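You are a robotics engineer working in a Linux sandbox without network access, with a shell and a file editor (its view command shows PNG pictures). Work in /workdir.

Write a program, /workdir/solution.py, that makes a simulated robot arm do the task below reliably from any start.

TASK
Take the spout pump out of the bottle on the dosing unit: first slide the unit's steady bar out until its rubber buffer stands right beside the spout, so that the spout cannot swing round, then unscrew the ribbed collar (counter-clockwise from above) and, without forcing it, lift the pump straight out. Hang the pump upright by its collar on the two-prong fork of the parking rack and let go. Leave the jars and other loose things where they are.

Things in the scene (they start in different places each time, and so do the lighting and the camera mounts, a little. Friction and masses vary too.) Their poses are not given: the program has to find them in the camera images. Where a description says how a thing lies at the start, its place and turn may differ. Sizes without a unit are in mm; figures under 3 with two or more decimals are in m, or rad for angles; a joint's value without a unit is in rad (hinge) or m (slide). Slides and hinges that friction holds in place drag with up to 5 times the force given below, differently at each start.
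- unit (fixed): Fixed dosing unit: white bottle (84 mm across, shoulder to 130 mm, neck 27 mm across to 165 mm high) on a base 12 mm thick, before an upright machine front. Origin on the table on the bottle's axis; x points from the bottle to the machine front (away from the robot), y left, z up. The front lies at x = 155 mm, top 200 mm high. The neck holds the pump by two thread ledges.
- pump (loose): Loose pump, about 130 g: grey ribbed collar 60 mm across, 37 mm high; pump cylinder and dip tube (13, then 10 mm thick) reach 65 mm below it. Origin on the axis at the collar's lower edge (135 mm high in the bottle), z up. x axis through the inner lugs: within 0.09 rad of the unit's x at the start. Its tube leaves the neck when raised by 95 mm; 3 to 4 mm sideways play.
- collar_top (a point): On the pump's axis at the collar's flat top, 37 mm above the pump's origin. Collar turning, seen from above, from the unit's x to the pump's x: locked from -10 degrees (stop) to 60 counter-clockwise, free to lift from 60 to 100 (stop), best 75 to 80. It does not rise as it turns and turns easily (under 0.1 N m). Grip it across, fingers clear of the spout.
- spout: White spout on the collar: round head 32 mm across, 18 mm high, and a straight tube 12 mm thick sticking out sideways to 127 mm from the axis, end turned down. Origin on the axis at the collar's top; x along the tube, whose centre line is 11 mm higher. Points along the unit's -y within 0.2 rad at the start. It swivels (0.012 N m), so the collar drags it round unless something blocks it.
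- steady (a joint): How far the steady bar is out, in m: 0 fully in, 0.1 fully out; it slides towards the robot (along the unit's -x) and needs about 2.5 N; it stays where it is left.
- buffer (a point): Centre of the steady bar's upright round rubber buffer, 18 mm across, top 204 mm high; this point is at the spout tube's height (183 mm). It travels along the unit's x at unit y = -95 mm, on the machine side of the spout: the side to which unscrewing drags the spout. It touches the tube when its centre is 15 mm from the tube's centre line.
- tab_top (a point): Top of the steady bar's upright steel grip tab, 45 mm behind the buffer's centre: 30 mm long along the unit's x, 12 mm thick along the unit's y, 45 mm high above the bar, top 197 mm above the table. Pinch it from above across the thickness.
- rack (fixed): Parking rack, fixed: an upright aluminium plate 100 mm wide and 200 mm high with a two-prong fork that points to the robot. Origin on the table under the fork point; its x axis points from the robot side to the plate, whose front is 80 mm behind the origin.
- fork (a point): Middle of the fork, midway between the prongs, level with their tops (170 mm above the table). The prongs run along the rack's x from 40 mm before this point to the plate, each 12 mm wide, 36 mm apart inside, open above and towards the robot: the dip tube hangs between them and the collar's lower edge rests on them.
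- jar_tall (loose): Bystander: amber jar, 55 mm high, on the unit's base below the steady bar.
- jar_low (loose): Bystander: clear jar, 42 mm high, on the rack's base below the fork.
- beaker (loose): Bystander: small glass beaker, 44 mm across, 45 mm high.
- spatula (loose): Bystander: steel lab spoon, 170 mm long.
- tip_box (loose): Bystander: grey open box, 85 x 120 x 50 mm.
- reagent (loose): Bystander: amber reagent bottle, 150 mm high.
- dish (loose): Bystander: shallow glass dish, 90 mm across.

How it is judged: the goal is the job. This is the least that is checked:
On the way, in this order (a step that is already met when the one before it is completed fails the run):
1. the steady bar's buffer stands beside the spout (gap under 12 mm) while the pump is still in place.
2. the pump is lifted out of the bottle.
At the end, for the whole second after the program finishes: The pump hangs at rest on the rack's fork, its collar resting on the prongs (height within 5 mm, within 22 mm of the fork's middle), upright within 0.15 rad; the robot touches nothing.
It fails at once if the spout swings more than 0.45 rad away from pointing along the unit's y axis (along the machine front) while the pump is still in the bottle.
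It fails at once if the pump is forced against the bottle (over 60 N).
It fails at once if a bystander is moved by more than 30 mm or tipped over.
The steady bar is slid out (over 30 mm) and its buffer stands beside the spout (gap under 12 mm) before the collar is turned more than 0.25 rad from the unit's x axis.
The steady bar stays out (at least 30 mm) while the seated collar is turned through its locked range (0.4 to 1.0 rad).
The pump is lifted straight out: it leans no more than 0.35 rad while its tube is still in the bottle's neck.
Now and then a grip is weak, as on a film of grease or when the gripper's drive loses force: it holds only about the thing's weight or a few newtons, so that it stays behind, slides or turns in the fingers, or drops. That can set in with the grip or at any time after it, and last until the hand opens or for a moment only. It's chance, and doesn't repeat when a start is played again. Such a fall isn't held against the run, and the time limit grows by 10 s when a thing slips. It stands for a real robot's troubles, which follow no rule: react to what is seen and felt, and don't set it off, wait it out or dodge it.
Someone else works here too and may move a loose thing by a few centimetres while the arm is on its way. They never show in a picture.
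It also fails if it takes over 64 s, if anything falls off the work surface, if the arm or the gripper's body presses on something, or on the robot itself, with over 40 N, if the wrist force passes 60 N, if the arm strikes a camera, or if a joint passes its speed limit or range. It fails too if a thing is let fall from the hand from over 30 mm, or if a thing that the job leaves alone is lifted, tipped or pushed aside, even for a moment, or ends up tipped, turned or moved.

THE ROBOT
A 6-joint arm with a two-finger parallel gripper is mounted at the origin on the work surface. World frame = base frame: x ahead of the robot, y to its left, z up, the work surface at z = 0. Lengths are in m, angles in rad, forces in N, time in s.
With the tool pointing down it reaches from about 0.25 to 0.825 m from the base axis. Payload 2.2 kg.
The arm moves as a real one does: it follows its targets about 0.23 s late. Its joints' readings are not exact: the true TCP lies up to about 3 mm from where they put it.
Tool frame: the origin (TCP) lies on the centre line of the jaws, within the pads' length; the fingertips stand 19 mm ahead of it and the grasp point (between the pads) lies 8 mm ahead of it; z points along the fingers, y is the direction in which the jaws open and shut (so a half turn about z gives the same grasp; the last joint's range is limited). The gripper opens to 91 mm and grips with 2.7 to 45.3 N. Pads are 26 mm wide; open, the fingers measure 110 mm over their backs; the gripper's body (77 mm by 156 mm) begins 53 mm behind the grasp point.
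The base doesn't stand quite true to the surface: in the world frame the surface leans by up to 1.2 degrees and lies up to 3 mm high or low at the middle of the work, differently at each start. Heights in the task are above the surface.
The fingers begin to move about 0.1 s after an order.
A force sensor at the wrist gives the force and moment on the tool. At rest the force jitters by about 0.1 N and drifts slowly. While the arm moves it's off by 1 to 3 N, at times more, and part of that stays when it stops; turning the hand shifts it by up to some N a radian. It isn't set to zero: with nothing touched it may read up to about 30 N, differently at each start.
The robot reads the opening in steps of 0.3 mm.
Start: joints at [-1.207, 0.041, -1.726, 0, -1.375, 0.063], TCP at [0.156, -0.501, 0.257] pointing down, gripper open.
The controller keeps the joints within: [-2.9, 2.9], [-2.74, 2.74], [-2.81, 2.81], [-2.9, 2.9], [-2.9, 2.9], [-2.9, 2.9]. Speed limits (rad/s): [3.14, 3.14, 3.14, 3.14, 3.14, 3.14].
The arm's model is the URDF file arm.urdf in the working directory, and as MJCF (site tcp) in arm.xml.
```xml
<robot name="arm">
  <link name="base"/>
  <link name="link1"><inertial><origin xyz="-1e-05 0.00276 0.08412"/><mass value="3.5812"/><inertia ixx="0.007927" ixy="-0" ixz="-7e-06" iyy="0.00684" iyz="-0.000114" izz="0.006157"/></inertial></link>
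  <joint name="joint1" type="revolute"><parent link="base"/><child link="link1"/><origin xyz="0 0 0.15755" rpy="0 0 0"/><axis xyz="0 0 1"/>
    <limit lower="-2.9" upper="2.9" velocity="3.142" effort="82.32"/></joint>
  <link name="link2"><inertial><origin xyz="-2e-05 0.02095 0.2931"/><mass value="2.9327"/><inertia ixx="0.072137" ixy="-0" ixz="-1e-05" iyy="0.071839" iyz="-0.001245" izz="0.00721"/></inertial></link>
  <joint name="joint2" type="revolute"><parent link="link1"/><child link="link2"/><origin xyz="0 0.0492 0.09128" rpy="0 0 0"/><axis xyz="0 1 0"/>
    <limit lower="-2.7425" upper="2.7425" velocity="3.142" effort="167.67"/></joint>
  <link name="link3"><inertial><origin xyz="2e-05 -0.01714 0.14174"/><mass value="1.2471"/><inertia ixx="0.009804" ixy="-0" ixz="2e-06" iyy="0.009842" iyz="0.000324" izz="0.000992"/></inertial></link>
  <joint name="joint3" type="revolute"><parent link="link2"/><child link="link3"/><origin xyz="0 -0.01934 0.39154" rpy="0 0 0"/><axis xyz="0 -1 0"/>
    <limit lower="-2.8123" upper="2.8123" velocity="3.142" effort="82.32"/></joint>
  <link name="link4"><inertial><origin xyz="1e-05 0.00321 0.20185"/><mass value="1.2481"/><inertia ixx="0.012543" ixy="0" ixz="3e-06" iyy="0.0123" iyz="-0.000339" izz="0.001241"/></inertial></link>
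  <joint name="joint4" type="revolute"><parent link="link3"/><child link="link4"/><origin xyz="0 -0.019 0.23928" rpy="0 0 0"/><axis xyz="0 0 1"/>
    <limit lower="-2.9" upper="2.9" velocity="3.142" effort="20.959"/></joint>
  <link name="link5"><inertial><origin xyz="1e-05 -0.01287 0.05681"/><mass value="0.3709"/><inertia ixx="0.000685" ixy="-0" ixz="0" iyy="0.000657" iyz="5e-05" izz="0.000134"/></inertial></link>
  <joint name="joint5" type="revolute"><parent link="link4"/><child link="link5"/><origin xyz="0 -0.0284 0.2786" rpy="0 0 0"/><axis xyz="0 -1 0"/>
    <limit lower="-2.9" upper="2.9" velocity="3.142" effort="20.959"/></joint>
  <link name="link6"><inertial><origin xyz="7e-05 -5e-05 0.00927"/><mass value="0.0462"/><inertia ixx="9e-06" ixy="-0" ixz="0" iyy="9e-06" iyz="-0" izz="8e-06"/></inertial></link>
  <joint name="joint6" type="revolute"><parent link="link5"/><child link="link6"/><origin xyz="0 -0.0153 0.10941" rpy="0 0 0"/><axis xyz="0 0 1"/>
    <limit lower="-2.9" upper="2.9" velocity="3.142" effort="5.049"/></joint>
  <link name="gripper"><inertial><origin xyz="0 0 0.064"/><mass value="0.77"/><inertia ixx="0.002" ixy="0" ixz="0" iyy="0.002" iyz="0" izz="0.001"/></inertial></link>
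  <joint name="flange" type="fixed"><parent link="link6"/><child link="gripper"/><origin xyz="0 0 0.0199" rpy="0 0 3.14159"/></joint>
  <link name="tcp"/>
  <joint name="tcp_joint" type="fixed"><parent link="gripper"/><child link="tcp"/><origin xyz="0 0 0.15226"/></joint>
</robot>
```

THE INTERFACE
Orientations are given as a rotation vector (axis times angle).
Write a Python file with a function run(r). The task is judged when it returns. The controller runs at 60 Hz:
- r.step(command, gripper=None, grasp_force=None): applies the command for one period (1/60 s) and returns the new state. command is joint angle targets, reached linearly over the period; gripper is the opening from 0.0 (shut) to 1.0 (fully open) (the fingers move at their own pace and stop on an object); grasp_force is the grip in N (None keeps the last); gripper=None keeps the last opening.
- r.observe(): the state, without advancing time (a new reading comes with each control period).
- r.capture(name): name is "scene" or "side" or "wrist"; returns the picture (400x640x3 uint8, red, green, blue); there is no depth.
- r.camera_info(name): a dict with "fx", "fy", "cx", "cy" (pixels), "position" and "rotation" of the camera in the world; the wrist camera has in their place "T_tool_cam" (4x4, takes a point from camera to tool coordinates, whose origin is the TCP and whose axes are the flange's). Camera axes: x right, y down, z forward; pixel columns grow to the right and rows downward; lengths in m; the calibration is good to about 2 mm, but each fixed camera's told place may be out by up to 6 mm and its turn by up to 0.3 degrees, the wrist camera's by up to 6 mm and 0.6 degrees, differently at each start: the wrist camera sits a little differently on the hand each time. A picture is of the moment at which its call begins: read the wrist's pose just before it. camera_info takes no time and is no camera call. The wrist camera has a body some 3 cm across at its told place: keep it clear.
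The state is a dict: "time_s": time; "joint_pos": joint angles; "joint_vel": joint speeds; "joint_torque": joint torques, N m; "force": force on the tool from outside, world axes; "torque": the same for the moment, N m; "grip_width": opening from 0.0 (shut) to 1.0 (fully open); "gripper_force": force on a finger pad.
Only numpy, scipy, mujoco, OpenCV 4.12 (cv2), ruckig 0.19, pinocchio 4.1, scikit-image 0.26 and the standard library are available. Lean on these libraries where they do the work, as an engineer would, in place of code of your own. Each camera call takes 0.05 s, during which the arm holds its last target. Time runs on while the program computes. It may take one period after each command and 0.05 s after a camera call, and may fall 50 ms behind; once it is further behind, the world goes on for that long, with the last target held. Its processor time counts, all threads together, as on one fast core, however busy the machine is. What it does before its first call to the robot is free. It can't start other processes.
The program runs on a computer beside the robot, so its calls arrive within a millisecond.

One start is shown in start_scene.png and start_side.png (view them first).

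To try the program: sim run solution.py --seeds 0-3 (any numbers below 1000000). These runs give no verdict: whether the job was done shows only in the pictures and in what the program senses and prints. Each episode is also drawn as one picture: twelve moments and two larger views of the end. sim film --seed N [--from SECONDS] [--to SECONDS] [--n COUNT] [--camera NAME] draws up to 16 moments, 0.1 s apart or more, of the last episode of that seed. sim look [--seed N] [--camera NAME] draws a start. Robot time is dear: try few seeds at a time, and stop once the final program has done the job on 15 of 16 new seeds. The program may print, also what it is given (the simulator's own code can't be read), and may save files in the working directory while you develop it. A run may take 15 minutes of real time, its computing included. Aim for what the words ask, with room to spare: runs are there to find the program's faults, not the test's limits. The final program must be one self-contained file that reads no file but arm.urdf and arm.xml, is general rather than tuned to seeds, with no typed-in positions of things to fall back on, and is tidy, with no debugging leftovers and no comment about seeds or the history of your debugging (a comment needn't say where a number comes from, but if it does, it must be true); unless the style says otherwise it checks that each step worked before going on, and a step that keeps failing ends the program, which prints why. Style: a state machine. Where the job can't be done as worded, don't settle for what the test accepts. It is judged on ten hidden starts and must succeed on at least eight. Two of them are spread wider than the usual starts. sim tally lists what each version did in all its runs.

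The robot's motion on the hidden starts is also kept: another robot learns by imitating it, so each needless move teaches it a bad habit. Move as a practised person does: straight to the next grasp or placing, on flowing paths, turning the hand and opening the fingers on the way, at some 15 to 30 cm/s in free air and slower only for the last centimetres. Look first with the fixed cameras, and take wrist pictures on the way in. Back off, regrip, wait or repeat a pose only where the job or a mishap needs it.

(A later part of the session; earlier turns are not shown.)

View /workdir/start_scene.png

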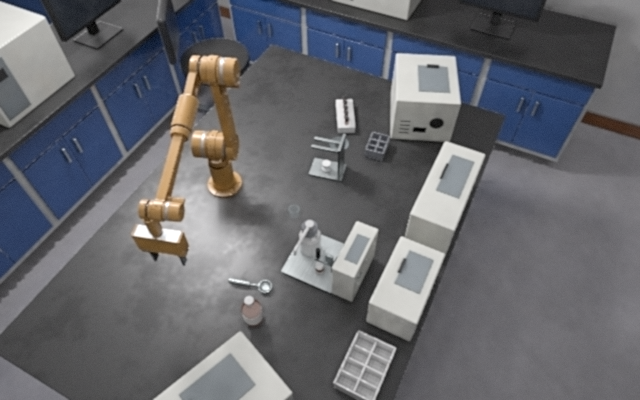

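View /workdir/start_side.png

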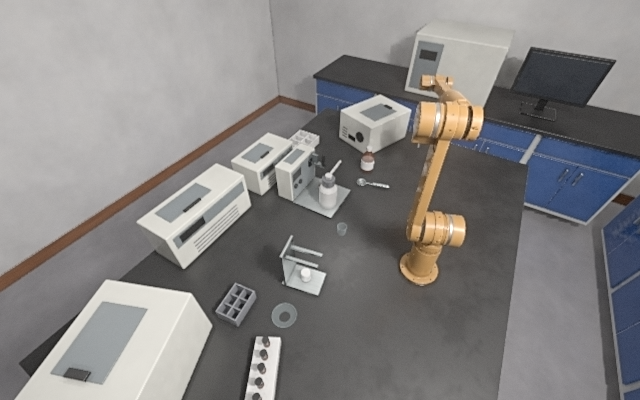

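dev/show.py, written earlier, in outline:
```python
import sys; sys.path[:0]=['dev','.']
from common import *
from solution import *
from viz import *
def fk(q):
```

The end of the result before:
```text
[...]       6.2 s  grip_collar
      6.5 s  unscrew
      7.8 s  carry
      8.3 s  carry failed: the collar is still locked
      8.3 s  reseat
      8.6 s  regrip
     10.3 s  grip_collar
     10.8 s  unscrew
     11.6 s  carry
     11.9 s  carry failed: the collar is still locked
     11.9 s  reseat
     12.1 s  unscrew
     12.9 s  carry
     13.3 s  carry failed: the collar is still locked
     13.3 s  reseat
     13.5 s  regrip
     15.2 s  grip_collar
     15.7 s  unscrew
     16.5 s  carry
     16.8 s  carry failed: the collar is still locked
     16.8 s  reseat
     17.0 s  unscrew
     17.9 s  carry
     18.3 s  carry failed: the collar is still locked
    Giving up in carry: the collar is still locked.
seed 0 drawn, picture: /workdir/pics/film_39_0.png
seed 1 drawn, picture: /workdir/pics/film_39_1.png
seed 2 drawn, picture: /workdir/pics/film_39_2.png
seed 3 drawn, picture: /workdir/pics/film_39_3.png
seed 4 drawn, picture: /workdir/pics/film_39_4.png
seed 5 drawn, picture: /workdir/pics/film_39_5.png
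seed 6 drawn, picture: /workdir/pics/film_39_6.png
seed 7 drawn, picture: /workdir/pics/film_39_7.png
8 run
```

```bash
cd /workdir; python dev/show.py 3 >/dev/null; cat > dev/t_lift.py <<'E'
import sys; sys.path[:0]=['dev','.']
from show import *
seed=sys.argv[1];a,b=map(float,sys.argv[2:4])
log,pics,ups=pickle.load(open(f'data/ep_{seed}.pkl','rb'))
U=np.linalg.inv(ups[9]['local']['unit']);g=lambda k:np.array([l[3][k] for l in log]);gf=g('gripper_force');f=g('force');t=g('time_s');k=np.argmax(t>a);f=f-f[k-3:k+3].mean(0);M=g('torque');M=M-M[k-3:k+3].mean(0)
for i in range(k,np.argmax(t>b),int(sys.argv[4]) if len(sys.argv)>4 else 4):
    T=U@fk(log[i][3]['joint_pos'])
    print(round(t[i],2),((U@fk(log[i][0]))[:3,3]*1000).round(1),(T[:3,3]*1000).round(1),round(np.degrees(yaw_of(T)),1),(U[:3,:3]@f[i]).round(1),M[i].round(2),round(log[i][3]['grip_width']*91,1),round(gf[i],1))
E
python dev/t_lift.py 3 5.9 8.4; echo; python dev/t_lift.py 0 6.8 9.3
```

View /tmp/p.png

```text
5.91 [ -0.8   0.5 162.8] [ -0.6  -1.8 177. ] 52.4 [-0.4 -0.2 -0. ] [ 0. -0. -0.] 91.1 0.0
5.98 [ -0.8   0.5 165.3] [ -0.8  -1.2 171.1] 52.4 [ 0.6 -0.  -0.3] [ 0.01 -0.01 -0.  ] 88.5 0.0
6.04 [ -0.8   0.5 165.6] [ -1.1  -0.5 167.9] 52.5 [-0.  -0.4  0.2] [ 0.01  0.   -0.01] 82.6 0.0
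6.11 [ -0.8   0.5 165.6] [ -0.9  -0.2 166.9] 52.5 [ 0.2 -0.3  0.4] [ 0.02 -0.   -0.01] 75.4 0.0
6.18 [ -0.8   0.5 165.6] [ -0.6   0.  166.6] 52.5 [ 0.3 -0.4  0.5] [ 0.02 -0.    0.  ] 68.2 0.0
6.24 [ -0.8   0.5 165.6] [ -0.5   0.2 166.5] 52.5 [ 0.1 -0.4  0.6] [ 0.01 -0.01 -0.01] 60.7 0.0
6.31 [ -0.8   0.5 165.6] [ -0.5   0.3 166.4] 52.6 [-0.6 -0.7  2.3] [-0.05  0.15 -0.  ] 59.3 14.0
6.38 [ -0.8   0.5 165.6] [ -0.5   0.3 166.4] 52.6 [-0.8 -0.8  2.6] [-0.06  0.18 -0.  ] 59.3 14.0
6.44 [ -0.8   0.5 165.6] [ -0.5   0.3 166.4] 52.7 [-0.2 -0.6  3.3] [-0.02  0.12 -0.01] 59.3 14.0
6.51 [ -0.8   0.5 165.6] [ -0.5   0.3 166.4] 53.4 [ 0.1 -0.5  4.3] [ 0.01  0.05 -0.02] 59.3 14.0
6.58 [ -0.8   0.5 165.6] [ -0.4   0.4 166.4] 55.1 [ 0.1 -0.2  4.4] [ 0.03  0.06 -0.04] 59.3 14.0
6.64 [ -0.8   0.5 165.6] [ -0.4   0.4 166.4] 58.1 [0.1 0.1 4.5] [ 0.04  0.05 -0.04] 59.3 14.0
6.71 [ -0.8   0.5 165.6] [ -0.4   0.4 166.4] 62.4 [-0.   0.1  4. ] [ 0.05  0.06 -0.04] 59.3 14.0
6.78 [ -0.8   0.5 165.6] [ -0.4   0.4 166.4] 67.7 [0.5 0.3 4.4] [ 0.07  0.06 -0.04] 59.3 14.0
6.84 [ -0.8   0.5 165.6] [ -0.4   0.5 166.4] 73.4 [ 0.1 -0.   3.7] [ 0.07  0.07 -0.02] 59.3 14.0
6.91 [ -0.8   0.5 165.6] [ -0.4   0.5 166.4] 79.3 [ 0.5 -0.4  4.5] [ 0.08  0.08 -0.04] 59.3 14.0
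6.98 [ -0.8   0.5 165.6] [ -0.4   0.5 166.4] 85.2 [0.3 0.2 4.4] [ 0.1   0.07 -0.04] 59.3 14.0
7.04 [ -0.8   0.5 165.6] [ -0.4   0.5 166.4] 91.2 [ 0.2 -0.8  4.4] [ 0.09  0.1  -0.03] 59.3 14.0
7.11 [ -0.8   0.5 165.6] [ -0.4   0.5 166.4] 97.2 [0.6 0.2 4.6] [ 0.09  0.12 -0.03] 59.3 14.0
7.18 [ -0.8   0.5 165.6] [ -0.4   0.5 166.4] 103.1 [-0.5 -0.3  4.5] [ 0.1   0.12 -0.03] 59.3 14.0
7.24 [ -0.8   0.5 165.6] [ -0.4   0.5 166.4] 109.1 [ 0.4 -0.   4.6] [ 0.1   0.14 -0.03] 59.3 14.0
7.31 [ -0.8   0.5 165.6] [ -0.4   0.5 166.4] 115.0 [-0.3 -0.6  4.6] [ 0.09  0.15 -0.03] 59.3 14.0
7.38 [ -0.8   0.5 165.6] [ -0.4   0.5 166.4] 120.4 [-0.4 -0.1  5.4] [ 0.08  0.16 -0.02] 59.3 14.0
7.44 [ -0.8   0.5 165.6] [ -0.4   0.5 166.4] 124.7 [-0.3 -0.1  5.1] [ 0.09  0.18 -0.02] 59.3 14.0
7.51 [ -0.8   0.5 165.6] [ -0.4   0.5 166.4] 127.7 [ 0.1 -0.2  4.8] [ 0.08  0.19 -0.02] 59.3 14.0
7.58 [ -0.8   0.5 165.6] [ -0.4   0.5 166.4] 129.5 [-0.2 -0.2  5.1] [ 0.07  0.18 -0.04] 59.3 14.0
7.64 [ -0.8   0.5 166.2] [ -0.4   0.5 166.4] 130.2 [-0.4 -0.3  5.1] [ 0.07  0.19 -0.03] 59.3 14.0
7.71 [ -0.8   0.5 168.1] [ -0.4   0.5 166.4] 130.5 [-0.3 -0.1  5.4] [ 0.07  0.19 -0.03] 59.3 14.0
7.78 [ -0.8   0.5 170.5] [ -0.4   0.5 166.4] 130.6 [-0.1 -0.4  5.1] [ 0.07  0.19 -0.03] 59.3 14.0
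7.84 [ -0.8   0.5 172.4] [ -0.4   0.5 166.4] 130.6 [-0.2  0.   5.2] [ 0.08  0.19 -0.04] 59.3 14.0
7.91 [ -0.8   0.5 176.7] [ -0.4   0.5 166.4] 130.6 [ 0.  -0.2  5.3] [ 0.07  0.17 -0.03] 59.3 14.0
7.98 [ -0.8   0.5 187.8] [ -1.3   0.8 166.4] 130.6 [ 1.7 -0.9  0.6] [-0.08 -0.15  0.01] 59.3 14.0
8.04 [ -0.8   0.5 203.6] [ -3.2   1.5 167.7] 130.6 [ 5.6 -4.  -4.2] [-0.52 -0.95 -0.01] 59.3 14.0
8.11 [ -3.2   1.5 168.4] [ -3.3   1.7 173.9] 130.6 [ 4.7 -3.6 -2.4] [-0.45 -0.76 -0.02] 59.3 14.0
8.18 [ -3.2   1.6 164.1] [ -2.9   1.6 178.1] 130.6 [ 1.8 -1.5 -0.3] [-0.09 -0.18 -0.01] 59.3 14.0
8.24 [ -3.2   1.5 160.1] [ -2.9   1.6 178. ] 130.6 [ 0.4 -1.  -0.8] [-0.05 -0.04  0.  ] 59.3 14.0
8.31 [ -3.2   1.5 162.6] [ -1.3   1.1 175.9] 130.6 [ 0.7 -0.8 -1. ] [ 0.01 -0.04  0.  ] 59.3 14.0
8.38 [ -3.2   1.5 163.4] [ -1.2   1.  171.8] 130.6 [ 0.6 -1.1 -1.5] [ 0.   -0.   -0.01] 59.3 14.0

6.81 [ -0.9   0.3 163.1] [ -1.1   1.6 175.2] 49.6 [ 0.2 -0.2 -0.2] [-0.  0.  0.] 91.1 0.0
6.88 [ -0.9   0.3 165.1] [ -1.4   1.2 169.9] 49.6 [-0.1  0.   0.1] [-0.    0.01  0.  ] 87.2 0.0
6.94 [ -0.9   0.3 165.3] [ -1.5   0.9 167.2] 49.6 [-0.3  0.2 -0. ] [-0.01  0.01  0.01] 80.7 0.0
7.01 [ -0.9   0.3 165.3] [ -1.5   1.  166.4] 49.6 [-0.2 -0.   0.3] [-0.   -0.    0.01] 73.8 0.0
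7.08 [ -0.9   0.3 165.3] [ -1.3   1.1 166.2] 49.6 [-0.2  0.2  0.2] [-0.    0.01 -0.  ] 66.2 0.0
7.14 [ -0.9   0.3 165.3] [ -1.3   1.2 166.1] 49.6 [-0.5  0.1  1.6] [-0.04  0.04  0.01] 60.0 14.0
7.21 [ -0.9   0.3 165.3] [ -1.4   1.2 166.1] 49.6 [-0.4 -0.3  1.8] [-0.09  0.    0.  ] 60.0 14.0
7.28 [ -0.9   0.3 165.3] [ -1.3   1.2 166.1] 49.6 [-0.9  0.7  1.6] [ 0.08  0.1  -0.01] 60.0 14.0
7.34 [ -0.9   0.3 165.3] [ -1.2   1.1 166.1] 49.8 [-0.7  0.4  1.7] [ 0.06  0.09 -0.01] 60.0 14.0
7.41 [ -0.9   0.3 165.3] [ -1.1   0.9 166.1] 50.7 [-1.1  0.3  1.9] [ 0.02  0.09 -0.01] 60.0 14.0
7.48 [ -0.9   0.3 165.3] [ -1.    0.8 166.1] 52.7 [-0.9  0.2  1.6] [-0.02  0.1  -0.03] 60.0 14.0
7.54 [ -0.9   0.3 165.3] [ -0.9   0.7 166.1] 56.0 [-0.6  0.5  1.6] [-0.03  0.08 -0.03] 60.0 14.0
7.61 [ -0.9   0.3 165.3] [ -0.9   0.7 166.1] 60.6 [-0.7 -0.3  1.3] [-0.03  0.07 -0.03] 60.0 14.0
7.68 [ -0.9   0.3 165.3] [ -0.8   0.7 166.1] 66.1 [-1.  -0.6  1.4] [-0.05  0.05 -0.02] 60.0 14.0
7.74 [ -0.9   0.3 165.3] [ -0.8   0.6 166.1] 71.8 [-0.5 -0.4  1.6] [-0.03  0.03 -0.03] 60.0 14.0
7.81 [ -0.9   0.3 165.3] [ -0.8   0.6 166.1] 77.7 [ 0.3 -0.5  1.1] [-0.02  0.01 -0.02] 60.0 14.0
7.88 [ -0.9   0.3 165.3] [ -0.8   0.6 166.1] 83.7 [ 0.2 -0.2  1.5] [ 0.01 -0.01 -0.03] 60.0 14.0
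7.94 [ -0.9   0.3 165.3] [ -0.8   0.6 166.1] 89.6 [ 0.1 -0.5  1.8] [ 0.04 -0.01 -0.03] 60.0 14.0
8.01 [ -0.9   0.3 165.3] [ -0.8   0.6 166.1] 95.6 [ 0.4 -1.2  1.3] [ 0.06 -0.02 -0.03] 60.0 14.0
8.07 [ -0.9   0.3 165.3] [ -0.8   0.7 166.1] 101.6 [ 0.7 -0.3  1.4] [ 0.07  0.01 -0.03] 60.0 14.0
8.14 [ -0.9   0.3 165.3] [ -0.7   0.8 166.1] 107.6 [ 0.5 -1.1  2. ] [ 0.11 -0.01 -0.04] 60.0 14.0
8.21 [ -0.9   0.3 165.3] [ -0.7   0.9 166.1] 113.4 [ 0.3 -0.5  2.3] [ 0.13 -0.02 -0.02] 60.0 14.0
8.28 [ -0.9   0.3 165.3] [ -0.7   0.9 166.1] 118.5 [ 1.6 -0.6  1.8] [ 0.14 -0.02 -0.01] 60.0 14.0
8.34 [ -0.9   0.3 165.3] [ -0.6   0.9 166.1] 122.5 [ 1.2 -1.   2.7] [ 0.14 -0.02 -0.01] 60.0 14.0
8.41 [ -0.9   0.3 165.3] [ -0.7   0.9 166.1] 125.2 [ 1.4 -0.9  2.2] [ 0.16 -0.02 -0.01] 60.0 14.0
8.48 [ -0.9   0.3 165.3] [ -0.7   0.9 166.1] 126.7 [ 1.5 -0.8  2.4] [ 0.15 -0.02 -0.01] 60.0 14.0
8.54 [ -0.9   0.3 166.2] [ -0.6   0.9 166.1] 127.3 [ 1.8 -0.6  2.2] [ 0.16 -0.03 -0.02] 60.0 14.0
8.61 [ -0.9   0.3 168.3] [ -0.7   0.9 166.1] 127.5 [ 1.7 -0.9  2.2] [ 0.12 -0.05 -0.01] 60.0 14.0
8.68 [ -0.9   0.3 170.7] [ -0.7   0.9 166.1] 127.5 [ 2.3 -1.5  2.2] [ 0.   -0.12 -0.01] 60.0 14.0
8.74 [ -0.9   0.3 172.7] [ -0.6   0.9 166.1] 127.5 [ 1.3 -0.5  2.5] [ 0.21  0.02 -0.01] 60.0 14.0
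8.81 [ -0.9   0.3 178.5] [ -0.8   0.5 166.1] 127.5 [ 3.  -0.4  1.5] [ 0.17 -0.25 -0.01] 60.0 14.0
8.88 [ -0.9   0.3 191.1] [ -2.   -0.9 166.2] 127.5 [ 2.7 -0.8 -1. ] [ 0.14 -0.23  0.  ] 60.0 14.0
8.94 [ -0.9   0.3 207.7] [ -2.4  -2.  168.1] 127.5 [ 9.7  0.5 -5.4] [ 0.2  -1.54 -0.02] 60.0 14.0
9.01 [ -0.9   0.3 223.9] [ -2.3  -2.2 175.5] 127.5 [ 8.7  1.1 -3.9] [ 0.29 -1.4  -0.02] 60.0 14.0
9.12 [ -1.    0.1 247.2] [ -2.7  -2.3 195.2] 127.5 [ 3.9 -0.3 -1.6] [ 0.28 -0.49  0.  ] 60.0 14.0
9.19 [ -1.1  -0.  260.3] [ -2.9  -2.1 207.6] 127.5 [ 3.3 -0.9 -2.1] [ 0.26 -0.39  0.  ] 60.0 14.0
9.26 [ -1.1  -0.1 273.5] [ -2.9  -1.9 221. ] 127.5 [ 2.8 -0.9 -1.5] [ 0.15 -0.27 -0.  ] 60.0 14.0
```

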